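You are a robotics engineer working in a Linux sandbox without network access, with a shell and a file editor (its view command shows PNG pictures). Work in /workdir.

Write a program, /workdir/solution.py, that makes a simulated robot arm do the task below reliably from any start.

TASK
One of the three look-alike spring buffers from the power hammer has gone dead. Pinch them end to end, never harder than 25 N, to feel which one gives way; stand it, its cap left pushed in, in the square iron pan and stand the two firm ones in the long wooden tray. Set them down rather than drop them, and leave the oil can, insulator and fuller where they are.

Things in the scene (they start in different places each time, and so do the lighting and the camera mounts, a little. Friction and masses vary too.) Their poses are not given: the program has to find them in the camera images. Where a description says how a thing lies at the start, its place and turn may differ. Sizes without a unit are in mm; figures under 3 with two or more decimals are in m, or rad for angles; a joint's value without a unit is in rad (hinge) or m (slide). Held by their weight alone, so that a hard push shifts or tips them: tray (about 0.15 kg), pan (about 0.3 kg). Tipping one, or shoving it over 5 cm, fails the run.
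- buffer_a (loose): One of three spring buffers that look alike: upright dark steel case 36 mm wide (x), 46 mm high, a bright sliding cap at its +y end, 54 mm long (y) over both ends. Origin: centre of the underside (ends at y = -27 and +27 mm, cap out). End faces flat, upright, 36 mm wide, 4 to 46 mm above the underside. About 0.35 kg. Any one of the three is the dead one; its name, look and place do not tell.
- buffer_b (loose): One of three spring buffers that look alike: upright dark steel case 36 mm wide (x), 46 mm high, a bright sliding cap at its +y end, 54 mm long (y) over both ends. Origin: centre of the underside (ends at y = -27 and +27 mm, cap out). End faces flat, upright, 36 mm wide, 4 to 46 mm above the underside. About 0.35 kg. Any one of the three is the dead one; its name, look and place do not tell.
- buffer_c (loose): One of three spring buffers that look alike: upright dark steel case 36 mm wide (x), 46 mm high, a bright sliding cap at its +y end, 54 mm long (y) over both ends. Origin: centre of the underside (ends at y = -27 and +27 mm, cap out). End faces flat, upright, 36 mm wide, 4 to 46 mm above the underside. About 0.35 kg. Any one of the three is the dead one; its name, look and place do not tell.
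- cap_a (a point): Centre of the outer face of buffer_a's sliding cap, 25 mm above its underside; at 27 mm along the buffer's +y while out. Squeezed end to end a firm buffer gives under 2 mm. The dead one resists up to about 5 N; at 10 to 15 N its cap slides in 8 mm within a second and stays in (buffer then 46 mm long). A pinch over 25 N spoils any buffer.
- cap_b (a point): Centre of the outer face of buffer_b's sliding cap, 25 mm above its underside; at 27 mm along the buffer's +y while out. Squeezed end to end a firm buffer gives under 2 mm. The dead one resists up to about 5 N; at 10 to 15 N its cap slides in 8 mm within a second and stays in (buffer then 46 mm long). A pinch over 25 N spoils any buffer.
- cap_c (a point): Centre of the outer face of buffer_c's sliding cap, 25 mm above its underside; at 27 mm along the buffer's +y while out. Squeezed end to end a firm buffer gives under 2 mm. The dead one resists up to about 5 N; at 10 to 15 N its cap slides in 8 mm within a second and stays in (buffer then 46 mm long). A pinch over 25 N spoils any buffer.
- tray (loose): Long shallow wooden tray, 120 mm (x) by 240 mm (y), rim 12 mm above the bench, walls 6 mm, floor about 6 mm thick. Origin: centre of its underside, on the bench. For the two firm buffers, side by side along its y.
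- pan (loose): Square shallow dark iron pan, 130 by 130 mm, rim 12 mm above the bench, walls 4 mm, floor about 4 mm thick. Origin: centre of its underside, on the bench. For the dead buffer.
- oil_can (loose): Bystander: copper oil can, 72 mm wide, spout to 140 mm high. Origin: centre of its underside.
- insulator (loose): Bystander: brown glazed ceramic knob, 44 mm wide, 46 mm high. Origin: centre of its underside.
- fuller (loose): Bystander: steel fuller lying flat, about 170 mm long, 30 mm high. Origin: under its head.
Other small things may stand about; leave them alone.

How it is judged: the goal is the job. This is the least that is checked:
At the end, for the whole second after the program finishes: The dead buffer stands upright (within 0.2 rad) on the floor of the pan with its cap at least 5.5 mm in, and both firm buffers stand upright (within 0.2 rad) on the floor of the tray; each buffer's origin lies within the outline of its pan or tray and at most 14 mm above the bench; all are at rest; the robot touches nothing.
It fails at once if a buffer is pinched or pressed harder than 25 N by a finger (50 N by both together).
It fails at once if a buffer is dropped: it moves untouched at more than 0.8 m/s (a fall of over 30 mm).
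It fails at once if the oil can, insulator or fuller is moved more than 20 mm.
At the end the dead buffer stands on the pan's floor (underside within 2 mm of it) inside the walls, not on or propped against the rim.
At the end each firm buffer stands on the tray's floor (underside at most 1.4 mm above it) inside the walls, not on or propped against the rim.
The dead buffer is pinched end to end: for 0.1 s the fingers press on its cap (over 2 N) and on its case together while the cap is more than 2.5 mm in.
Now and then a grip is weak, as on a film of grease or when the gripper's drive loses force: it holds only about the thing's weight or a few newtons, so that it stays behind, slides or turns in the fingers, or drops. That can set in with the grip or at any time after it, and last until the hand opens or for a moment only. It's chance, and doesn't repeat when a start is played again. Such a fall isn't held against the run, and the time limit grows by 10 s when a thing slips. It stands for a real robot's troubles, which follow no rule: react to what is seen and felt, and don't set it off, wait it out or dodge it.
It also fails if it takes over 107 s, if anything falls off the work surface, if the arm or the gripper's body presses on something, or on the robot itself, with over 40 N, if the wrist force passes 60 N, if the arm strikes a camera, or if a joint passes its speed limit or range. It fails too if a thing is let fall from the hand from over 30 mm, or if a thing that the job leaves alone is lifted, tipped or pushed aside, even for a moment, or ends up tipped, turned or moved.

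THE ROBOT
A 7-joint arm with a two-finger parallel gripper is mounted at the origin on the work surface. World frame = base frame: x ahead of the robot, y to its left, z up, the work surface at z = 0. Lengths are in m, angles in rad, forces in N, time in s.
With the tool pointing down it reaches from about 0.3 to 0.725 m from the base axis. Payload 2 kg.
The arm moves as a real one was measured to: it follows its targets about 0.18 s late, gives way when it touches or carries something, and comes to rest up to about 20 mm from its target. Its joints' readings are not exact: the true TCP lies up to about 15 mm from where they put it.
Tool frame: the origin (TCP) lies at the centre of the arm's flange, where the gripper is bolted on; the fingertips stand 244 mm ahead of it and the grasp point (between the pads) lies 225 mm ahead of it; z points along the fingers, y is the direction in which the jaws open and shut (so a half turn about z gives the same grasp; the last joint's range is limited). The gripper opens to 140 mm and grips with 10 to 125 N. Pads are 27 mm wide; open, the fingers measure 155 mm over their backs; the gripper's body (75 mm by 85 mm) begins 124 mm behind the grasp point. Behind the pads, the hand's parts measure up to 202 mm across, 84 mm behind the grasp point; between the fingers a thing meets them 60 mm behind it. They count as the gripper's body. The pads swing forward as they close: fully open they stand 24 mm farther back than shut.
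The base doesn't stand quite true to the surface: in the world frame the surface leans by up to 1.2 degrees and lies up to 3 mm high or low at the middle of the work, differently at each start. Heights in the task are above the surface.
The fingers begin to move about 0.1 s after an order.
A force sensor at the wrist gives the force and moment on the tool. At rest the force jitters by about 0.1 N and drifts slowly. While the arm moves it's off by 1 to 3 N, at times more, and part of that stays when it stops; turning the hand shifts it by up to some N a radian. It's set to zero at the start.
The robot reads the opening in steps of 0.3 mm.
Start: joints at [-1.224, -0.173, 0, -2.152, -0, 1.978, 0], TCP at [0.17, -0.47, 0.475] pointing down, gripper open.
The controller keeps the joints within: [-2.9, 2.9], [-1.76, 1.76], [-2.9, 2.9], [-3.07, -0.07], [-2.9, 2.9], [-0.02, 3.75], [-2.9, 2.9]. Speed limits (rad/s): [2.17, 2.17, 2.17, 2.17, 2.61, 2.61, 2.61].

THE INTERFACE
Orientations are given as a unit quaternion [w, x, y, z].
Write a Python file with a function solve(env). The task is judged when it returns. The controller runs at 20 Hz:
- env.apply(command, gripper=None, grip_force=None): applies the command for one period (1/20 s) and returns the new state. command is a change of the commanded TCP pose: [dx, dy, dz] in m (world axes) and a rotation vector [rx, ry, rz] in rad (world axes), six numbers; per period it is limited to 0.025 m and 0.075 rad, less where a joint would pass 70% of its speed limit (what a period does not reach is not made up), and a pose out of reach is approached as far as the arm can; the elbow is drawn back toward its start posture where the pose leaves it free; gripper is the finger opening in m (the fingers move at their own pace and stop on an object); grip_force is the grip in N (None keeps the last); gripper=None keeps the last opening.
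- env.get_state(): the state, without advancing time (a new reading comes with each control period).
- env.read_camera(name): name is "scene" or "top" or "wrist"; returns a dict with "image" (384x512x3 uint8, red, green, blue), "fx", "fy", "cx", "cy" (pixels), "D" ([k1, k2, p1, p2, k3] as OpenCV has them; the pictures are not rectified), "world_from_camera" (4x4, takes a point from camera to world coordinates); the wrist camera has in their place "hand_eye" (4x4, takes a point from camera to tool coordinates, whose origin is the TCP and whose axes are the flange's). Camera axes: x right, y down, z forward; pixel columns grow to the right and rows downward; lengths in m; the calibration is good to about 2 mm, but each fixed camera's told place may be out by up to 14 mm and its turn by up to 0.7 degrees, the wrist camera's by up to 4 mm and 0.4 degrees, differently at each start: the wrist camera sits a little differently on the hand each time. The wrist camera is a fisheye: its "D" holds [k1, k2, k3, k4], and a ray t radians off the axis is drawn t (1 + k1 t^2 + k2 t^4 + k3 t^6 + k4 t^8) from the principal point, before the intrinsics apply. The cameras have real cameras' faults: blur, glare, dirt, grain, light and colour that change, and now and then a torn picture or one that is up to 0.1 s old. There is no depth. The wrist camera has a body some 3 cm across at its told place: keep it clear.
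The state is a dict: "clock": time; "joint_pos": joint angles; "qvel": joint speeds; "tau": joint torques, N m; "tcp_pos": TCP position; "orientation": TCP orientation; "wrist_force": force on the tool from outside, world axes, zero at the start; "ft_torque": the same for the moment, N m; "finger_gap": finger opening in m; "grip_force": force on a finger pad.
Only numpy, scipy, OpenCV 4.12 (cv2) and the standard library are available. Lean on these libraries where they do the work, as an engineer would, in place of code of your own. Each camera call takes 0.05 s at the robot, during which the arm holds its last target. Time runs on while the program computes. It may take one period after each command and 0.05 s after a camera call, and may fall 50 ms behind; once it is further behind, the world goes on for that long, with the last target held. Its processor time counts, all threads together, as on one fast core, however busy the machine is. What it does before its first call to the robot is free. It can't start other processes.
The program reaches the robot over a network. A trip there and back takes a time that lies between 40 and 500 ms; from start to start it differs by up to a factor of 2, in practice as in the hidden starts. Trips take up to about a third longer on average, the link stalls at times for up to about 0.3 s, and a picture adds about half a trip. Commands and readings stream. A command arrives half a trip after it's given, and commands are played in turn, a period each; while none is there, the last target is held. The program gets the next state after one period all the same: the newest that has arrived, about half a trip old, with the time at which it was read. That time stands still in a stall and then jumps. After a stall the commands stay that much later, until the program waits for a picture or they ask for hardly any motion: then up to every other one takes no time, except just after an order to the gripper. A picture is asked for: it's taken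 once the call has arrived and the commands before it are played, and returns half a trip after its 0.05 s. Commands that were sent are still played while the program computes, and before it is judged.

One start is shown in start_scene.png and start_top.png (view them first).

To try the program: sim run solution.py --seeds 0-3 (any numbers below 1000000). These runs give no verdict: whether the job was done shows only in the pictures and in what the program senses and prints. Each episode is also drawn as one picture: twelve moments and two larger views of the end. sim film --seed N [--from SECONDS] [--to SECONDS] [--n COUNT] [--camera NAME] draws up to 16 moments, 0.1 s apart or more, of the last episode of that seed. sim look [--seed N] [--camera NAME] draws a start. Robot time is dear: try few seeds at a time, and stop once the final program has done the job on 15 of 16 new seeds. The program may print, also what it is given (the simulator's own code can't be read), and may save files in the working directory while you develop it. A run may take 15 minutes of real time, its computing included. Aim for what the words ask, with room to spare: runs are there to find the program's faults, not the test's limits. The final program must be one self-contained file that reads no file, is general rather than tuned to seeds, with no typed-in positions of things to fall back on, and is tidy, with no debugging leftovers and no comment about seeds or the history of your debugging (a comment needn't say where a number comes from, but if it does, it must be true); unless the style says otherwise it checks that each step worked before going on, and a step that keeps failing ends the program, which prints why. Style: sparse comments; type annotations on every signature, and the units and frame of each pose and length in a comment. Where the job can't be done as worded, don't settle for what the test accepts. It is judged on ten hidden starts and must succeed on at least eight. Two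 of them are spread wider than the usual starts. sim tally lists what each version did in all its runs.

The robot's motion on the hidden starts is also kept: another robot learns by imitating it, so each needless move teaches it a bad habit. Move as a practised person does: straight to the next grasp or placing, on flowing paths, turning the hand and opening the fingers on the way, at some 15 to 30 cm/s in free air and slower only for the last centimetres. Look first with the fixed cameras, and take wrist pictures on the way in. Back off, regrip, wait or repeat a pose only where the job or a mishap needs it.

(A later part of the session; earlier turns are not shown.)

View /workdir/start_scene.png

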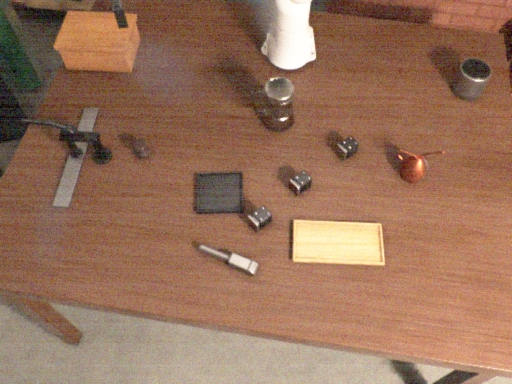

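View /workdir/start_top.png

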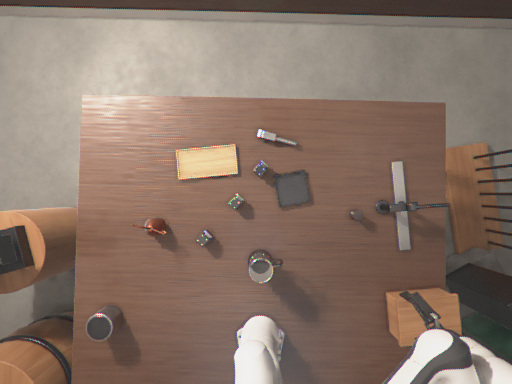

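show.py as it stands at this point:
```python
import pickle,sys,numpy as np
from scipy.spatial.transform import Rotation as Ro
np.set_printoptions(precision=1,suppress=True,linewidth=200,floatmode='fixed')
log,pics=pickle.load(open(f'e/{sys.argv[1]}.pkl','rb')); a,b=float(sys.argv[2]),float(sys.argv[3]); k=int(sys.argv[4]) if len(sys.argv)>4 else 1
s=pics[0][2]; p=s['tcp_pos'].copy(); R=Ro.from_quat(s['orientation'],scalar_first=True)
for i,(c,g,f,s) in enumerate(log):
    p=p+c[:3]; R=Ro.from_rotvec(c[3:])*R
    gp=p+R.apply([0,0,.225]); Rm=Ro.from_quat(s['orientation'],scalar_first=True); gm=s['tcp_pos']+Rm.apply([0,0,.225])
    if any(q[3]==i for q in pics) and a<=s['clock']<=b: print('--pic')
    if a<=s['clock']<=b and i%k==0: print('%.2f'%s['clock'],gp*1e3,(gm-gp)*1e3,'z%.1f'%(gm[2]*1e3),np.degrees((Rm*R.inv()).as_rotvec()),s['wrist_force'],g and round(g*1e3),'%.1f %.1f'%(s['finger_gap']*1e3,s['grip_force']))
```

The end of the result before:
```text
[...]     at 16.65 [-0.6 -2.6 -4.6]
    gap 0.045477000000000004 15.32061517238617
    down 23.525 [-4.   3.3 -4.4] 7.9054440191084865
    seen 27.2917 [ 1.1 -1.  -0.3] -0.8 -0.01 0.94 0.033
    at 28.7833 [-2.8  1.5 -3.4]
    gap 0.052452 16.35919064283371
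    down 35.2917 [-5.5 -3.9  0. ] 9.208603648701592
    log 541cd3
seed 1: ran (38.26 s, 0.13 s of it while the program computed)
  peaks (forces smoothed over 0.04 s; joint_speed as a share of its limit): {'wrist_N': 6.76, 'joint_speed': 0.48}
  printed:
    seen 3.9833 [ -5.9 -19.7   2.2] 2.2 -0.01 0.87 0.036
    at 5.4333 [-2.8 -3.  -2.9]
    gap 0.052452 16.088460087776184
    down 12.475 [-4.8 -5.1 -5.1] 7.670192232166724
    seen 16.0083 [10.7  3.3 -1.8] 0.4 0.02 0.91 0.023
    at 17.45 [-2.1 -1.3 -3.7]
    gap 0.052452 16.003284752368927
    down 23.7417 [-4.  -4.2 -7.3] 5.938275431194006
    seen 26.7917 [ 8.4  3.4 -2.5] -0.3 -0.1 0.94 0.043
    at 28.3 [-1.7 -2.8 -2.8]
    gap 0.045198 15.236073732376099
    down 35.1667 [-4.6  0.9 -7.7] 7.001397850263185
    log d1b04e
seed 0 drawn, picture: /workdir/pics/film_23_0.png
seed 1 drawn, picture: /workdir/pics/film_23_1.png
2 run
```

```bash
cd /workdir; python3 show.py 541cd3 2.5 13.5; python3 show.py 541cd3 16.5 18.5
```

View /workdir/pics/film_23_0.png

```text
2.54 [ 397.5 -230.0   93.9] [-3.1 -2.3 80.9] z174.8 [-0.5  0.0  1.0] [-1.7  0.5  0.4] 110 109.9 0.0
2.56 [ 397.5 -230.0   93.6] [-2.2 -1.0 76.5] z170.1 [-0.5 -0.0  1.0] [0.2 0.9 0.7] 110 109.9 0.0
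2.61 [ 397.5 -230.0   96.1] [-0.0  2.0 59.9] z156.0 [-0.2 -0.1  1.0] [ 0.1  0.4 -1.0] 110 109.9 0.0
2.70 [ 397.5 -230.0   99.2] [ 1.3  4.7 32.6] z131.8 [ 0.3 -0.2  1.0] [ 0.1  1.6 -2.0] 110 109.9 0.0
2.73 [ 397.5 -230.0  100.0] [ 1.1  4.7 25.8] z125.8 [ 0.4 -0.1  0.9] [ 1.1  1.3 -2.6] 110 109.9 0.0
2.80 [ 397.5 -230.0  100.0] [-0.2  4.1 10.1] z110.1 [ 0.6 -0.0  0.9] [ 0.8  0.1 -2.7] 110 109.9 0.0
2.83 [ 397.5 -230.0  100.0] [-0.9  3.7  4.4] z104.4 [0.7 0.0 0.8] [-0.0  0.9 -1.5] 110 109.9 0.0
--pic
3.32 [ 398.9 -231.6  100.0] [-2.3  5.6 -7.3] z92.7 [1.1 0.0 0.4] [-0.0 -0.2 -0.1] 78 109.9 0.0
3.38 [ 400.5 -233.4   99.4] [-3.9  7.5 -6.6] z92.8 [1.1 0.0 0.0] [-0.3 -0.0 -0.1] 78 109.9 0.0
3.43 [ 402.2 -235.3   97.3] [-5.5  9.3 -4.5] z92.8 [ 1.1  0.0 -0.4] [-0.3  0.1 -0.0] 78 109.9 0.0
3.49 [ 403.8 -237.2   94.0] [-7.2 11.1 -1.1] z92.8 [ 1.1  0.0 -0.8] [-0.3  0.2 -0.0] 78 109.9 0.0
3.52 [ 405.3 -238.9   90.1] [-8.7 12.7  2.8] z92.8 [ 1.1  0.0 -1.2] [-0.2  0.1 -0.2] 78 109.9 0.0
3.58 [ 406.5 -240.2   85.7] [-10.0  13.9   7.2] z92.8 [ 1.1  0.1 -1.5] [-0.3  0.0 -0.4] 78 106.0 0.0
3.63 [ 407.3 -241.2   81.0] [-11.0  14.4  12.0] z93.0 [ 1.0  0.1 -1.6] [-0.6 -0.0 -1.1] 78 91.8 0.0
3.67 [ 407.7 -241.6   76.0] [-11.3  14.2  17.2] z93.2 [ 0.9  0.1 -1.6] [-0.6 -0.0 -0.5] 78 81.5 0.0
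3.73 [ 407.5 -241.4   70.9] [-11.1  13.0  22.7] z93.6 [ 0.8  0.1 -1.5] [-0.7  0.0 -0.2] 78 78.1 0.0
3.78 [ 406.9 -240.7   65.7] [-10.3  11.0  28.3] z94.0 [ 0.6  0.1 -1.2] [-0.3 -0.1  0.7] 78 78.1 0.0
3.81 [ 406.6 -240.4   60.5] [-9.8  9.9 33.4] z93.9 [ 0.5  0.1 -1.0] [-0.1 -0.0  0.2] 78 78.1 0.0
3.85 [ 406.6 -240.4   55.5] [-9.2  8.7 37.8] z93.3 [ 0.4  0.0 -0.9] [0.1 0.0 0.9] 78 78.1 0.0
3.94 [ 406.6 -240.4   50.8] [-7.7  6.3 38.7] z89.4 [ 0.1 -0.1 -0.6] [-0.6  0.6 -0.1] 78 78.1 0.0
3.99 [ 406.6 -240.4   46.3] [-6.9  5.3 39.4] z85.7 [ 0.1 -0.1 -0.5] [-0.4  0.8  1.1] 78 78.1 0.0
4.03 [ 406.6 -240.4   42.3] [-6.4  4.9 40.5] z82.8 [ 0.1 -0.2 -0.4] [-0.6  0.8  0.6] 78 78.1 0.0
4.08 [ 406.6 -240.4   38.8] [-5.6  4.4 39.0] z77.9 [ 0.1 -0.2 -0.3] [ 0.4 -0.6  1.0] 78 78.1 0.0
4.14 [ 406.6 -240.4   36.0] [-4.8  4.0 34.7] z70.7 [ 0.3 -0.1 -0.1] [-0.1 -1.4 -0.4] 78 78.1 0.0
4.19 [ 406.6 -240.4   33.8] [-4.3  3.8 31.3] z65.1 [ 0.4 -0.1 -0.0] [ 0.6 -1.0  0.2] 78 78.1 0.0
4.23 [ 406.6 -240.4   32.5] [-3.9  3.7 28.0] z60.6 [ 0.4 -0.1  0.1] [-0.2 -0.9  0.4] 78 78.1 0.0
4.28 [ 406.6 -240.4   32.2] [-3.5  3.6 23.1] z55.2 [ 0.5 -0.1  0.2] [-0.1 -0.0 -0.1] 78 78.1 0.0
4.33 [ 406.6 -240.4   32.8] [-3.2  3.5 17.4] z50.2 [ 0.6 -0.0  0.3] [-0.6 -0.0 -0.4] 78 78.1 0.0
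4.38 [ 406.6 -240.4   34.0] [-3.0  3.4 11.7] z45.7 [ 0.7 -0.0  0.3] [-1.4  0.8 -0.5] 78 78.1 0.0
4.43 [ 406.6 -240.4   34.5] [-2.9  3.4  7.1] z41.6 [0.7 0.0 0.4] [-0.7  0.1 -0.5] 78 78.1 0.0
4.46 [ 406.6 -240.4   34.5] [-2.9  3.4  5.3] z39.9 [0.8 0.0 0.4] [ 0.5  0.4 -1.0] 78 78.1 0.0
4.53 [ 406.6 -240.4   34.5] [-2.8  3.4  0.9] z35.5 [0.8 0.1 0.5] [ 0.1  0.6 -0.9] 78 78.1 0.0
4.59 [ 406.6 -240.4   34.5] [-2.9  3.5 -1.4] z33.2 [0.9 0.1 0.5] [ 0.1  0.0 -1.0] 78 78.1 0.0
4.63 [ 406.6 -240.4   34.5] [-3.0  3.7 -2.4] z32.2 [0.9 0.1 0.5] [-0.0  0.2 -0.6] 78 78.1 0.0
4.68 [ 406.6 -240.4   34.5] [-3.1  3.8 -2.9] z31.6 [0.9 0.2 0.5] [-0.6 -0.3 -0.4] 78 78.1 0.0
4.73 [ 406.6 -240.4   34.5] [-3.0  3.7 -2.9] z31.6 [0.9 0.2 0.5] [-0.1 -0.1  0.4] 78 78.1 0.0
4.79 [ 406.6 -240.4   34.5] [-3.0  3.8 -2.9] z31.6 [0.9 0.2 0.6] [-0.1 -0.1  0.1] 30 78.1 0.0
4.84 [ 406.6 -240.4   34.5] [-3.0  3.8 -2.9] z31.6 [0.9 0.2 0.6] [-0.4  0.2 -0.1] 30 78.1 0.0
4.89 [ 406.6 -240.4   34.5] [-2.9  3.9 -3.0] z31.6 [0.9 0.2 0.6] [-0.2  0.0 -0.2] 30 78.1 0.0
4.92 [ 406.6 -240.4   34.5] [-3.0  3.9 -3.0] z31.6 [0.9 0.2 0.6] [-0.2  0.2 -0.0] 30 78.1 0.0
4.95 [ 406.6 -240.4   34.5] [-3.0  3.9 -3.0] z31.6 [0.9 0.2 0.6] [-0.2  0.2 -0.1] 30 78.1 0.0
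5.03 [ 406.6 -240.4   34.5] [-3.0  3.8 -3.0] z31.5 [0.9 0.2 0.6] [-0.3  0.1 -0.2] 30 78.1 0.0
5.09 [ 406.6 -240.4   34.5] [-3.0  3.8 -3.0] z31.5 [0.8 0.2 0.6] [-0.3  0.1 -0.3] 30 70.0 0.0
5.14 [ 406.6 -240.4   34.5] [-3.1  3.7 -3.0] z31.5 [0.8 0.2 0.6] [-0.4 -0.1 -0.4] 30 57.8 0.0
5.19 [ 406.6 -240.4   34.5] [-2.6  3.2 -2.6] z31.9 [0.8 0.2 0.6] [ 1.1 -0.6 -1.4] 30 52.5 15.3
5.23 [ 406.6 -240.4   34.5] [-2.6  3.2 -2.7] z31.8 [0.7 0.2 0.6] [-0.6 -0.0  0.1] 30 52.5 15.9
5.27 [ 406.6 -240.4   34.5] [-2.6  3.2 -2.7] z31.8 [0.7 0.2 0.6] [-0.3  0.1 -0.4] 30 52.5 15.5
5.32 [ 406.6 -240.4   34.5] [-2.6  3.2 -2.7] z31.8 [0.7 0.2 0.6] [-0.4  0.2  0.4] 30 52.5 15.8
5.38 [ 406.6 -240.4   34.5] [-2.6  3.2 -2.8] z31.8 [0.7 0.2 0.7] [-0.4  0.5  0.7] 30 52.5 15.7
5.40 [ 406.6 -240.4   34.5] [-2.6  3.3 -2.8] z31.8 [0.7 0.2 0.7] [-0.5  0.4  1.0] 30 52.5 15.9
5.45 [ 406.6 -240.4   34.5] [-2.6  3.3 -2.8] z31.8 [0.7 0.2 0.7] [-0.5  0.4  1.5] 30 52.5 15.9
5.53 [ 406.6 -240.4   34.5] [-2.6  3.3 -2.8] z31.7 [0.7 0.2 0.7] [-0.4  0.4  2.1] 30 52.5 16.0
5.59 [ 406.6 -240.4   34.5] [-2.6  3.3 -2.8] z31.7 [0.7 0.2 0.7] [-0.6  0.5  2.6] 30 52.5 16.1
5.63 [ 406.6 -240.4   34.5] [-2.6  3.3 -2.8] z31.7 [0.7 0.2 0.7] [-0.5  0.5  2.9] 30 52.5 16.1
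5.69 [ 406.6 -240.4   34.5] [-2.6  3.3 -2.8] z31.7 [0.7 0.2 0.7] [-0.4  0.5  3.2] 30 52.5 16.2
5.74 [ 406.6 -240.4   34.5] [-2.6  3.3 -2.8] z31.7 [0.7 0.2 0.7] [-0.3  0.5  3.2] 30 52.5 16.2
5.78 [ 406.6 -240.4   34.5] [-2.6  3.3 -2.8] z31.7 [0.7 0.2 0.7] [-0.4  0.5  3.2] 30 52.5 16.2
5.83 [ 406.6 -240.4   34.5] [-2.6  3.3 -2.8] z31.7 [0.7 0.2 0.7] [-0.3  0.6  3.1] 30 52.5 16.2
5.88 [ 406.6 -240.4   34.5] [-2.6  3.3 -2.8] z31.7 [0.6 0.2 0.7] [-0.4  0.6  3.3] 30 52.5 16.2
5.93 [ 406.6 -240.4   34.5] [-2.6  3.3 -2.8] z31.7 [0.6 0.2 0.7] [-0.3  0.7  3.2] 30 52.5 16.2
5.99 [ 406.6 -240.4   34.5] [-2.6  3.3 -2.8] z31.7 [0.6 0.3 0.7] [-0.2  0.8  3.1] 30 52.5 16.2
6.04 [ 406.6 -240.4   34.5] [-2.6  3.3 -2.8] z31.7 [0.6 0.3 0.7] [-0.2  0.6  3.2] 30 52.5 16.2
6.09 [ 406.6 -240.4   34.5] [-2.6  3.3 -2.8] z31.7 [0.6 0.3 0.7] [-0.2  0.7  3.1] 30 52.5 16.2
6.12 [ 406.6 -240.4   34.5] [-2.6  3.3 -2.8] z31.7 [0.6 0.3 0.7] [-0.3  0.8  3.2] 30 52.5 16.2
6.17 [ 406.6 -240.4   34.5] [-2.6  3.3 -2.8] z31.7 [0.6 0.3 0.8] [-0.3  0.7  3.3] 30 52.5 16.2
6.22 [ 406.6 -240.4   34.5] [-2.6  3.3 -2.8] z31.7 [0.6 0.3 0.8] [-0.3  0.7  3.1] 30 52.5 16.2
6.28 [ 406.6 -240.4   34.5] [-2.6  3.3 -2.8] z31.7 [0.6 0.3 0.8] [-0.4  0.8  3.1] 30 52.5 16.2
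6.34 [ 406.6 -240.4   34.5] [-2.6  3.3 -2.8] z31.7 [0.6 0.3 0.8] [-0.2  0.8  3.1] 30 52.5 16.2
--pic
6.74 [ 406.6 -240.4   42.6] [ -2.6   3.3 -10.9] z31.7 [0.5 0.3 0.8] [-0.2  1.0  3.2] 30 52.5 16.2
6.79 [ 406.6 -240.4   52.2] [ -2.6   3.3 -20.5] z31.7 [0.5 0.3 0.8] [-0.2  1.0  3.2] 30 52.5 16.2
6.84 [ 406.6 -240.4   62.6] [ -2.6   3.3 -30.9] z31.7 [0.5 0.3 0.8] [-0.3  1.0  3.2] 30 52.5 16.2
6.90 [ 406.6 -240.4   73.2] [ -2.6   3.3 -41.5] z31.7 [0.5 0.3 0.8] [-0.3  0.9  3.3] 30 52.5 16.2
6.95 [ 406.6 -240.4   83.4] [ -2.5   3.3 -51.7] z31.8 [0.5 0.3 0.8] [-0.3  1.0  1.8] 30 52.5 15.9
6.99 [ 406.6 -240.4   92.8] [ -2.5   3.2 -60.9] z31.9 [0.5 0.3 0.8] [-0.0  0.4 -2.4] 30 52.5 15.2
7.03 [ 406.8 -239.8  100.8] [ -2.6   2.4 -68.6] z32.2 [0.5 0.3 0.8] [-0.1 -0.1 -3.8] 30 52.5 15.3
7.09 [ 407.6 -237.6  106.9] [ -3.2  -0.4 -73.5] z33.4 [0.4 0.2 0.9] [-0.5  0.4 -3.7] 30 52.5 15.3
7.14 [ 408.9 -234.1  110.5] [ -4.6  -4.4 -74.6] z35.9 [0.4 0.2 1.1] [-0.6  0.6 -3.7] 30 52.5 15.3
7.19 [ 410.4 -229.7  111.0] [ -6.5  -9.2 -70.7] z40.3 [0.4 0.4 1.3] [-0.6  0.5 -4.1] 30 52.5 15.3
7.25 [ 412.3 -224.7  108.4] [ -8.5 -15.0 -60.1] z48.3 [0.4 0.5 1.5] [-0.8  0.7 -5.6] 30 52.5 15.3
7.29 [ 414.4 -218.8  105.2] [-10.4 -21.4 -49.6] z55.5 [0.4 0.6 1.8] [-1.1 -0.3 -4.7] 30 52.5 15.3
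7.35 [ 416.8 -212.3  104.5] [-12.2 -28.9 -37.4] z67.1 [0.3 0.7 2.2] [ 0.9 -0.6 -2.3] 30 52.5 15.3
7.40 [ 419.4 -205.1  104.5] [-14.0 -36.4 -27.3] z77.2 [0.1 0.6 2.7] [-0.6 -0.0 -1.0] 30 52.5 15.4
7.44 [ 422.2 -197.3  104.5] [-16.1 -44.0 -19.5] z85.1 [-0.0  0.5  3.1] [-1.1  0.8 -2.2] 30 52.5 15.4
7.48 [ 425.3 -188.8  104.5] [-18.2 -51.4 -12.8] z91.7 [-0.2  0.4  3.6] [-0.4 -0.2 -1.3] 30 52.5 15.4
7.53 [ 428.6 -179.7  104.5] [-20.1 -58.1  -7.0] z97.6 [-0.4  0.2  3.9] [-0.5 -0.0 -1.3] 30 52.5 15.4
7.60 [ 432.1 -170.2  104.5] [-20.6 -63.0  -3.0] z101.6 [-0.6  0.1  4.2] [-0.7 -0.4 -1.9] 30 52.5 15.4
7.64 [ 435.7 -160.0  104.5] [-22.1 -69.2  -2.5] z102.0 [-0.6  0.0  4.5] [-0.7 -1.1 -2.1] 30 52.5 15.4
7.69 [ 439.6 -149.4  104.5] [-23.8 -74.0  -3.2] z101.3 [-0.6  0.1  4.8] [-1.2 -0.3 -2.2] 30 52.5 15.4
7.74 [ 443.6 -138.4  104.5] [-26.0 -78.2  -4.4] z100.1 [-0.5  0.3  5.1] [-1.0  0.0 -2.8] 30 52.5 15.4
7.76 [ 447.8 -126.8  104.5] [-29.5 -87.2  -4.8] z99.7 [-0.4  0.3  5.6] [-0.9 -0.0 -2.2] 30 52.5 15.4
7.79 [ 452.1 -114.9  104.5] [-32.4 -93.8  -5.7] z98.9 [-0.4  0.4  6.0] [-0.5  0.2 -2.7] 30 52.5 15.4
7.86 [ 456.5 -102.7  104.5] [-33.6 -94.7  -7.1] z97.4 [-0.3  0.6  6.1] [ 0.5 -0.2 -2.1] 30 52.5 15.4
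7.95 [461.1 -90.1 104.5] [-32.2 -90.0  -8.4] z96.2 [-0.2  0.7  5.9] [-1.0  0.1 -2.7] 30 52.5 15.4
7.98 [465.8 -77.1 104.5] [-34.5 -96.2  -8.6] z96.0 [-0.2  0.7  6.3] [-2.0 -0.8 -3.3] 30 52.5 15.4
8.03 [470.6 -63.9 104.5] [-35.3 -99.0  -8.7] z95.8 [-0.2  0.7  6.5] [-0.3 -1.1 -4.0] 30 52.5 15.4
8.08 [475.5 -50.5 104.5] [ -36.3 -101.5   -8.8] z95.8 [-0.2  0.7  6.7] [ 0.0  0.6 -2.7] 30 52.5 15.4
8.13 [480.4 -36.8 104.5] [ -37.5 -103.7   -8.8] z95.7 [-0.2  0.7  6.8] [-0.6 -0.9 -3.1] 30 52.5 15.4
8.18 [485.5 -23.0 104.5] [ -39.0 -105.6   -8.9] z95.6 [-0.3  0.8  7.0] [-0.4  1.0 -3.1] 30 52.5 15.4
8.23 [490.5  -9.0 104.5] [ -40.7 -107.3   -9.0] z95.5 [-0.3  0.8  7.1] [-0.1  0.1 -2.1] 30 52.5 15.4
8.30 [495.7   5.1 104.5] [ -41.8 -104.6   -9.1] z95.5 [-0.4  0.8  7.0] [ 1.0 -0.8 -3.1] 30 52.5 15.4
8.35 [500.8  19.4 104.5] [ -44.0 -106.0   -8.9] z95.6 [-0.5  0.8  7.1] [-1.6 -1.8 -2.4] 30 52.5 15.4
8.40 [506.0  33.6 104.5] [ -46.0 -107.1   -8.4] z96.1 [-0.6  0.7  7.1] [-0.3 -0.7 -1.7] 30 52.5 15.3
8.45 [511.2  48.0 104.5] [ -47.4 -108.1   -7.8] z96.7 [-0.6  0.6  7.2] [-2.3 -0.6 -2.8] 30 52.5 15.4
8.48 [516.4  62.3 104.5] [ -49.8 -113.4   -7.3] z97.2 [-0.6  0.5  7.5] [-1.2 -0.6 -1.9] 30 52.5 15.4
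8.55 [521.6  76.6 104.5] [ -48.9 -109.1   -6.4] z98.2 [-0.6  0.2  7.2] [ 0.3 -1.1 -3.6] 30 52.5 15.4
8.60 [526.8  90.8 104.5] [ -49.1 -109.1   -5.8] z98.7 [-0.5  0.0  7.2] [ 0.3 -1.1 -3.9] 30 52.5 15.4
8.65 [531.9 105.0 104.5] [ -49.1 -108.7   -5.4] z99.1 [-0.4 -0.1  7.1] [-0.4 -3.3 -4.9] 30 52.5 15.4
8.69 [537.0 119.0 104.5] [ -49.8 -110.3   -5.2] z99.3 [-0.2 -0.3  7.2] [-0.4 -0.7 -3.3] 30 52.5 15.4
8.72 [542.0 132.9 104.5] [ -51.4 -114.3   -5.1] z99.4 [-0.1 -0.4  7.4] [ 1.6  0.3 -1.7] 30 52.5 15.4
8.77 [547.0 146.6 104.5] [ -52.1 -115.7   -5.1] z99.4 [ 0.0 -0.4  7.5] [ 2.3  0.2 -3.4] 30 52.5 15.4
8.84 [551.9 160.1 104.5] [ -49.7 -107.6   -5.2] z99.4 [ 0.1 -0.5  7.0] [-1.0  0.4 -4.3] 30 52.5 15.3
8.90 [556.7 173.3 104.5] [ -48.8 -104.4   -5.3] z99.2 [ 0.2 -0.5  6.8] [ 0.2 -1.2 -3.5] 30 52.5 15.3
8.93 [561.4 186.3 104.5] [ -50.3 -108.0   -5.4] z99.2 [ 0.2 -0.5  7.0] [-2.5  0.2 -2.3] 30 52.5 15.3
8.97 [566.0 199.0 104.5] [ -51.7 -111.4   -5.4] z99.1 [ 0.2 -0.4  7.2] [-0.9 -1.8 -1.3] 30 52.5 15.3
9.04 [570.5 211.4 104.5] [ -49.0 -102.9   -5.5] z99.0 [ 0.2 -0.4  6.7] [-0.7 -0.6 -1.7] 30 52.5 15.3
9.09 [574.9 223.3 104.5] [ -48.5 -101.2   -5.6] z99.0 [ 0.2 -0.4  6.6] [-1.2 -1.5 -2.1] 30 52.5 15.3
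9.14 [579.1 234.9 104.5] [-48.0 -99.1  -5.6] z98.9 [ 0.2 -0.3  6.5] [ 1.1 -0.3 -2.0] 30 52.5 15.3
9.17 [583.1 246.1 104.5] [ -49.7 -103.6   -5.7] z98.9 [ 0.3 -0.3  6.7] [ 0.7 -0.5 -3.6] 30 52.5 15.3
9.23 [587.0 256.8 104.5] [-47.4 -96.3  -5.7] z98.8 [ 0.3 -0.3  6.4] [-0.0  0.4 -3.9] 30 52.5 15.3
9.28 [590.7 267.0 104.5] [-46.6 -93.1  -5.7] z98.8 [ 0.4 -0.2  6.2] [ 0.6 -0.4 -3.4] 30 52.5 15.3
9.33 [594.2 276.7 104.5] [-45.8 -89.5  -5.8] z98.8 [ 0.4 -0.2  6.1] [ 1.1 -0.2 -4.0] 30 52.5 15.3
9.39 [597.6 285.9 104.5] [-44.3 -83.5  -5.8] z98.7 [ 0.5 -0.1  5.8] [-1.2 -0.3 -1.9] 30 52.5 15.3
9.44 [600.7 294.5 104.5] [-43.3 -79.7  -5.9] z98.6 [ 0.6 -0.0  5.6] [-0.0  1.1 -1.3] 30 52.5 15.3
9.45 [603.6 302.5 104.5] [-45.5 -85.6  -5.9] z98.6 [ 0.6 -0.0  5.9] [ 0.4  0.6 -1.7] 30 52.5 15.3
9.52 [606.2 309.8 104.5] [-42.7 -77.2  -6.1] z98.4 [0.6 0.1 5.5] [-0.7  1.0 -3.5] 30 52.5 15.3
9.60 [608.7 316.5 104.5] [-38.6 -65.6  -6.5] z98.1 [0.7 0.2 4.8] [ 2.3 -0.7 -1.0] 30 52.5 15.3
9.65 [610.8 322.5 104.5] [-37.0 -61.3  -6.7] z97.8 [0.7 0.2 4.6] [ 1.7 -0.7 -2.8] 30 52.5 15.3
9.70 [612.7 327.7 104.5] [-35.2 -56.8  -7.0] z97.5 [0.7 0.3 4.3] [ 0.7  1.0 -3.3] 30 52.5 15.4
9.75 [614.4 332.2 103.2] [-33.5 -52.2  -6.0] z97.2 [0.8 0.3 4.1] [ 0.3 -0.1 -3.1] 30 52.5 15.3
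9.77 [615.7 335.9  97.8] [-33.7 -53.1  -0.8] z97.0 [0.8 0.4 4.1] [ 0.2  1.2 -3.1] 30 52.5 15.3
9.82 [616.8 338.8  89.2] [-31.6 -47.7   7.4] z96.7 [0.8 0.4 3.8] [ 0.7  0.4 -3.9] 30 52.5 15.3
9.89 [617.5 340.8  80.2] [-27.8 -38.4  15.9] z96.2 [0.8 0.5 3.3] [-0.9  0.5 -3.6] 30 52.5 15.3
9.94 [617.9 341.9  71.4] [-25.4 -32.5  24.5] z95.9 [0.8 0.5 2.9] [-0.2  1.4 -4.1] 30 52.5 15.3
9.99 [618.0 342.2  63.3] [-22.8 -26.4  32.2] z95.6 [0.8 0.6 2.6] [-0.7  2.2 -4.1] 30 52.5 15.4
10.04 [617.7 341.4  56.6] [-20.0 -20.0  38.5] z95.2 [0.7 0.6 2.2] [ 0.5  1.5 -3.3] 30 52.5 15.4
10.08 [617.3 340.3  51.9] [-17.5 -14.5  42.6] z94.5 [0.7 0.6 1.9] [ 0.7  1.1 -2.4] 30 52.5 15.4
10.15 [617.1 339.6  49.6] [-14.3  -7.9  42.0] z91.6 [0.7 0.5 1.5] [ 1.0  2.2 -2.5] 30 52.5 15.4
10.19 [617.1 339.6  50.5] [-13.2  -5.2  37.7] z88.3 [0.6 0.5 1.4] [ 0.3  2.2 -1.4] 30 52.5 15.4
10.24 [617.1 339.6  53.6] [-13.0  -3.2  28.9] z82.4 [0.5 0.7 1.2] [-1.2  2.1 -1.3] 30 52.5 15.4
10.30 [617.1 339.6  55.5] [-13.4  -2.1  18.2] z73.7 [0.2 1.1 1.1] [ 0.3 -0.0 -1.9] 30 52.5 15.4
10.34 [617.1 339.6  55.5] [-13.5  -1.8  11.0] z66.6 [0.1 1.2 1.0] [-0.0 -0.0 -3.9] 30 52.5 15.4
10.39 [617.1 339.6  55.5] [-13.5  -1.9   2.2] z57.7 [0.0 1.4 1.0] [ 0.1  0.7 -4.0] 30 52.5 15.3
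10.43 [617.1 339.6  55.5] [-13.3  -2.4  -4.8] z50.8 [-0.1  1.5  1.0] [ 0.7  0.8 -3.9] 30 52.5 15.3
10.47 [617.1 339.6  55.5] [-13.1  -3.0  -9.7] z45.8 [-0.1  1.5  0.9] [ 1.0  0.8 -4.8] 30 52.5 15.3
10.52 [617.1 339.6  55.5] [-12.1  -3.0 -11.5] z44.0 [-0.1  1.5  0.9] [ 2.3  0.9 -1.9] 30 52.5 20.4
10.59 [617.1 339.6  55.5] [ -9.9  -3.4 -10.3] z45.3 [-0.2  1.2  0.8] [ 0.5  0.4 -2.7] 30 52.5 20.5
10.65 [617.1 339.6  55.5] [ -9.0  -4.5 -10.2] z45.3 [-0.3  1.1  0.8] [ 0.8 -0.4 -2.5] 30 52.5 20.5
10.68 [617.1 339.6  54.8] [-8.6 -5.1 -9.5] z45.2 [-0.4  1.1  0.8] [ 0.8 -0.2 -2.3] 30 52.5 20.5
10.73 [617.1 339.6  54.0] [-8.2 -6.0 -9.0] z45.0 [-0.6  1.0  0.7] [ 0.5 -0.4 -3.0] 30 52.5 20.5
10.80 [617.1 339.6  53.3] [-7.9 -6.9 -8.6] z44.7 [-0.7  1.0  0.7] [-0.2 -0.6 -2.9] 30 52.5 20.5
10.85 [617.1 339.6  52.5] [-7.7 -7.4 -8.1] z44.4 [-0.8  0.9  0.7] [-0.0 -0.4 -3.3] 30 52.5 20.5
10.88 [617.1 339.6  51.8] [-7.7 -7.6 -7.4] z44.3 [-0.9  0.9  0.7] [ 0.1 -0.2 -3.1] 30 52.5 20.5
10.90 [617.1 339.6  51.0] [-7.6 -7.7 -6.8] z44.2 [-0.9  0.9  0.7] [ 0.5 -0.1 -3.2] 30 52.5 20.5
11.00 [617.1 339.6  50.3] [-7.7 -7.8 -6.3] z43.9 [-1.0  0.9  0.7] [-0.2 -0.3 -2.0] 30 52.5 20.7
11.03 [617.1 339.6  49.5] [-7.6 -7.7 -5.5] z44.0 [-1.1  0.9  0.6] [ 0.4 -0.1 -2.5] 30 52.5 20.6
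11.09 [617.1 339.6  48.8] [-7.5 -7.6 -4.8] z44.0 [-1.1  0.9  0.6] [-0.2 -0.5 -1.5] 30 52.5 20.7
11.14 [617.1 339.6  48.0] [-7.5 -7.6 -4.1] z44.0 [-1.1  0.8  0.5] [-0.4 -0.3 -1.2] 30 52.5 20.7
11.20 [617.1 339.6  47.3] [-7.4 -7.5 -3.4] z43.9 [-1.1  0.8  0.4] [-0.5 -0.2 -0.8] 30 52.5 20.8
11.25 [617.1 339.6  46.5] [-7.4 -7.5 -2.6] z43.9 [-1.1  0.8  0.4] [-0.4 -0.4 -0.3] 30 52.5 20.9
11.29 [617.1 339.6  45.8] [-7.3 -7.4 -1.9] z43.9 [-1.1  0.8  0.3] [-0.7 -0.6  0.0] 30 52.5 20.9
11.34 [617.1 339.6  45.0] [-7.3 -7.4 -1.1] z43.9 [-1.1  0.8  0.3] [-0.7 -0.5  0.4] 30 52.5 20.9
11.37 [617.1 339.6  44.3] [-7.2 -7.4 -0.4] z43.9 [-1.1  0.8  0.2] [-0.8 -0.6  0.8] 30 52.5 21.0
11.42 [617.1 339.6  43.5] [-7.2 -7.3  0.3] z43.9 [-1.1  0.8  0.2] [-0.8 -0.9  1.0] 30 52.5 21.0
11.45 [617.1 339.6  42.8] [-7.1 -7.3  1.1] z43.9 [-1.1  0.8  0.1] [-0.8 -0.7  1.3] 30 52.5 21.1
11.55 [617.1 339.6  42.0] [-6.9 -7.1  1.8] z43.8 [-1.1  0.8  0.0] [-0.9 -0.7  2.5] 30 52.5 21.2
11.58 [617.1 339.6  41.3] [-6.9 -7.1  2.5] z43.8 [-1.1  0.8 -0.0] [-1.0 -0.7  2.8] 30 52.5 21.2
11.63 [617.1 339.6  41.3] [-6.8 -7.0  2.5] z43.8 [-1.1  0.8 -0.1] [-1.1 -1.0  3.7] 30 52.5 21.2
11.67 [617.1 339.6  41.3] [-6.7 -7.0  2.5] z43.8 [-1.1  0.8 -0.1] [-1.1 -1.1  3.8] 30 52.5 21.3
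11.74 [617.1 339.6  41.3] [-6.6 -6.9  2.5] z43.8 [-1.1  0.7 -0.2] [-1.0 -1.3  4.4] 30 52.5 21.3
11.78 [617.1 339.6  41.3] [-6.5 -6.8  2.5] z43.8 [-1.1  0.7 -0.2] [-1.0 -1.2  4.8] 30 52.5 21.4
11.83 [617.1 339.6  41.3] [-6.4 -6.8  2.5] z43.7 [-1.1  0.7 -0.3] [-1.3 -1.2  5.1] 30 52.5 21.4
11.90 [617.1 339.6  41.3] [-6.3 -6.7  2.4] z43.7 [-1.1  0.7 -0.4] [-1.1 -1.3  5.6] 30 52.5 21.4
11.95 [617.1 339.6  41.3] [-6.2 -6.6  2.4] z43.7 [-1.1  0.7 -0.4] [-0.8 -1.2  5.5] 30 52.5 21.4
11.98 [617.1 339.6  41.3] [-6.1 -6.6  2.5] z43.7 [-1.1  0.7 -0.4] [-1.1 -1.2  5.8] 30 52.5 21.4
12.01 [617.1 339.6  41.3] [-6.1 -6.6  2.5] z43.7 [-1.1  0.7 -0.5] [-1.2 -1.4  5.5] 30 52.5 21.4
12.09 [617.1 339.6  41.3] [-6.1 -6.5  2.5] z43.8 [-1.1  0.7 -0.5] [-1.0 -1.1  5.7] 30 52.5 21.4
12.15 [617.1 339.6  41.3] [-6.0 -6.5  2.5] z43.8 [-1.1  0.7 -0.6] [-1.1 -1.3  5.9] 30 52.5 21.5
12.19 [617.1 339.6  41.3] [-6.0 -6.5  2.5] z43.8 [-1.1  0.6 -0.6] [-1.2 -1.3  5.7] 30 52.5 21.4
12.22 [617.1 339.6  41.3] [-6.0 -6.5  2.5] z43.8 [-1.1  0.6 -0.7] [-1.4 -1.1  5.9] 78 52.5 21.5
12.29 [617.1 339.6  41.3] [-5.9 -6.4  2.5] z43.8 [-1.2  0.6 -0.7] [-1.5 -1.1  5.9] 78 52.5 21.5
12.34 [617.1 339.6  41.3] [-5.9 -6.4  2.5] z43.8 [-1.2  0.6 -0.7] [-1.3 -1.0  5.9] 78 52.5 21.4
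12.39 [617.1 339.6  41.3] [-5.9 -6.4  2.5] z43.8 [-1.2  0.6 -0.8] [-1.4 -1.0  5.9] 78 52.5 21.4
12.45 [617.1 339.6  41.3] [-5.8 -6.4  2.5] z43.8 [-1.2  0.6 -0.8] [-1.5 -1.1  6.0] 78 52.5 21.4
12.47 [617.1 339.6  41.3] [-5.8 -6.3  2.5] z43.8 [-1.2  0.6 -0.8] [-1.4 -0.9  5.9] 78 52.5 21.4
12.53 [617.1 339.6  41.3] [-5.7 -6.3  2.5] z43.8 [-1.1  0.6 -0.8] [0.3 0.6 0.5] 78 54.7 0.0
12.60 [617.1 339.6  41.3] [-5.1 -6.2  1.3] z42.6 [-1.1  0.5 -0.8] [0.5 0.4 0.6] 78 72.8 0.0
--pic
12.97 [617.1 339.6  49.2] [ -4.8  -6.0 -10.4] z38.8 [-1.2  0.5 -0.8] [ 0.4 -0.2  0.1] 78 78.1 0.0
13.02 [617.1 339.6  58.4] [ -4.8  -6.1 -19.7] z38.8 [-1.2  0.5 -0.8] [ 0.5 -0.2  0.1] 78 78.1 0.0
13.08 [617.1 339.6  68.2] [ -4.7  -6.1 -29.5] z38.7 [-1.2  0.5 -0.8] [ 0.5 -0.1  0.2] 78 78.1 0.0
13.14 [617.1 339.6  78.0] [ -4.7  -6.1 -39.2] z38.8 [-1.2  0.5 -0.8] [ 0.5 -0.1  0.1] 78 78.1 0.0
13.19 [617.1 339.6  87.1] [ -4.7  -6.1 -48.3] z38.8 [-1.2  0.5 -0.8] [ 0.4 -0.0  0.1] 78 78.1 0.0
13.23 [617.0 339.2  95.0] [ -4.6  -5.6 -56.1] z38.9 [-1.2  0.5 -0.9] [ 0.2 -0.2 -0.7] 78 78.1 0.0
13.28 [616.7 336.4 101.2] [ -3.5  -2.3 -61.3] z39.9 [-1.1  0.4 -1.2] [-0.3 -0.4 -1.8] 78 78.1 0.0
13.31 [615.9 330.3 105.0] [ -2.0   4.2 -64.0] z41.0 [-1.1  0.3 -1.9] [ 0.2 -0.4 -1.7] 78 78.1 0.0
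13.36 [615.0 322.6 105.9] [  0.7  12.9 -61.3] z44.6 [-0.9  0.0 -2.9] [ 1.2 -0.3 -1.5] 78 78.1 0.0
13.43 [613.9 313.7 103.5] [  4.0  22.9 -50.2] z53.3 [-0.7 -0.3 -3.9] [-0.1  0.4 -0.1] 78 78.1 0.0
13.48 [612.7 303.7 100.3] [  6.0  33.2 -39.2] z61.1 [-0.7 -0.4 -5.1] [-0.8  0.7 -0.7] 78 78.1 0.0
16.54 [587.8  85.6  36.9] [-2.5 -1.0 -4.0] z32.9 [-1.0  0.6 -0.5] [-0.4  0.2 -0.7] 78 78.1 0.0
16.60 [587.8  85.6  36.9] [-2.6 -1.0 -4.6] z32.3 [-1.0  0.6 -0.5] [-0.3  0.0 -0.5] 78 78.1 0.0
16.65 [587.8  85.6  36.9] [-2.5 -1.0 -4.6] z32.3 [-1.0  0.6 -0.5] [-0.2  0.1  0.4] 78 78.1 0.0
16.69 [587.8  85.6  36.9] [-2.5 -1.0 -4.6] z32.4 [-1.0  0.6 -0.5] [-0.6  0.3 -0.3] 30 78.1 0.0
16.74 [587.8  85.6  36.9] [-2.4 -1.0 -4.6] z32.4 [-1.0  0.6 -0.5] [-0.1  0.2 -0.1] 30 78.1 0.0
16.77 [587.8  85.6  36.9] [-2.4 -1.0 -4.6] z32.4 [-1.0  0.6 -0.5] [-0.4  0.2 -0.0] 30 78.1 0.0
16.82 [587.8  85.6  36.9] [-2.4 -1.0 -4.5] z32.4 [-1.0  0.6 -0.5] [-0.2  0.2 -0.1] 30 78.1 0.0
16.90 [587.8  85.6  36.9] [-2.4 -1.0 -4.6] z32.4 [-1.0  0.6 -0.5] [ 0.0  0.2 -0.0] 30 78.1 0.0
16.95 [587.8  85.6  36.9] [-2.4 -1.0 -4.5] z32.4 [-1.0  0.6 -0.5] [-0.1 -0.0 -0.1] 30 77.0 0.0
17.00 [587.8  85.6  36.9] [-2.4 -1.0 -4.5] z32.4 [-1.0  0.6 -0.5] [-0.2 -0.0 -0.4] 30 66.1 0.0
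17.04 [587.8  85.6  36.9] [-2.4 -1.0 -4.5] z32.4 [-1.0  0.6 -0.5] [-1.4  0.1  1.3] 30 55.8 3.2
17.06 [587.8  85.6  36.9] [-1.8 -0.8 -4.3] z32.7 [-1.0  0.5 -0.5] [-2.5  0.1  5.2] 30 52.7 13.3
17.11 [587.8  85.6  36.9] [-1.2 -0.7 -3.8] z33.1 [-1.0  0.4 -0.6] [-1.0  0.2  3.9] 30 48.8 14.2
17.18 [587.8  85.6  36.9] [-0.8 -0.7 -3.5] z33.4 [-1.0  0.3 -0.6] [-0.3  0.6  1.2] 30 45.5 15.3
17.23 [587.8  85.6  36.9] [-0.8 -0.7 -3.5] z33.4 [-1.0  0.3 -0.6] [-0.1  0.4  1.5] 30 45.5 15.3
17.29 [587.8  85.6  36.9] [-0.8 -0.7 -3.5] z33.4 [-1.0  0.3 -0.6] [-0.1  0.4  1.4] 30 45.5 15.3
17.33 [587.8  85.6  36.9] [-0.8 -0.7 -3.5] z33.4 [-1.0  0.3 -0.6] [-0.1  0.5  1.4] 30 45.5 15.3
17.38 [587.8  85.6  36.9] [-0.8 -0.7 -3.5] z33.4 [-1.0  0.3 -0.6] [-0.0  0.5  1.4] 30 45.5 15.3
17.43 [587.8  85.6  36.9] [-0.8 -0.7 -3.5] z33.4 [-1.0  0.3 -0.6] [-0.1  0.5  1.4] 30 45.5 15.3
17.48 [587.8  85.6  36.9] [-0.8 -0.7 -3.5] z33.4 [-1.0  0.3 -0.6] [-0.1  0.6  1.4] 30 45.5 15.3
17.54 [587.8  85.6  36.9] [-0.8 -0.7 -3.5] z33.4 [-1.0  0.3 -0.6] [-0.1  0.5  1.6] 30 45.5 15.3
17.59 [587.8  85.6  36.9] [-0.8 -0.7 -3.5] z33.4 [-1.0  0.3 -0.6] [-0.1  0.6  1.4] 30 45.5 15.3
17.63 [587.8  85.6  36.9] [-0.8 -0.7 -3.5] z33.4 [-1.0  0.3 -0.6] [-0.1  0.5  1.3] 30 45.5 15.3
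17.70 [587.8  85.6  36.9] [-0.8 -0.7 -3.5] z33.4 [-1.0  0.3 -0.6] [-0.1  0.5  1.4] 30 45.5 15.3
17.73 [587.8  85.6  36.9] [-0.8 -0.7 -3.5] z33.4 [-1.0  0.3 -0.6] [-0.1  0.5  1.4] 30 45.5 15.3
17.77 [587.8  85.6  36.9] [-0.8 -0.7 -3.5] z33.4 [-1.0  0.3 -0.6] [-0.1  0.5  1.4] 30 45.5 15.3
17.83 [587.8  85.6  36.9] [-0.8 -0.7 -3.5] z33.4 [-1.0  0.3 -0.6] [-0.2  0.5  1.3] 30 45.5 15.3
17.87 [587.8  85.6  36.9] [-0.8 -0.7 -3.5] z33.4 [-1.0  0.3 -0.6] [-0.1  0.4  1.5] 30 45.5 15.3
17.92 [587.8  85.6  36.9] [-0.8 -0.7 -3.5] z33.4 [-1.0  0.3 -0.6] [-0.2  0.5  1.4] 30 45.5 15.3
18.00 [587.8  85.6  36.9] [-0.8 -0.7 -3.5] z33.4 [-1.0  0.3 -0.6] [-0.1  0.6  1.5] 30 45.5 15.3
18.05 [587.8  85.6  36.9] [-0.8 -0.7 -3.5] z33.4 [-1.0  0.3 -0.6] [-0.1  0.5  1.4] 30 45.5 15.3
18.10 [587.8  85.6  36.9] [-0.8 -0.7 -3.5] z33.4 [-1.0  0.3 -0.6] [-0.1  0.4  1.4] 30 45.5 15.3
18.15 [587.8  85.6  36.9] [-0.8 -0.7 -3.5] z33.4 [-1.0  0.3 -0.6] [-0.1  0.5  1.5] 30 45.5 15.3
18.19 [587.8  85.6  36.9] [-0.8 -0.7 -3.5] z33.4 [-1.0  0.3 -0.6] [-0.1  0.5  1.5] 30 45.5 15.3
18.23 [587.8  85.6  36.9] [-0.8 -0.7 -3.5] z33.4 [-1.0  0.3 -0.6] [-0.1  0.4  1.5] 30 45.5 15.3
```

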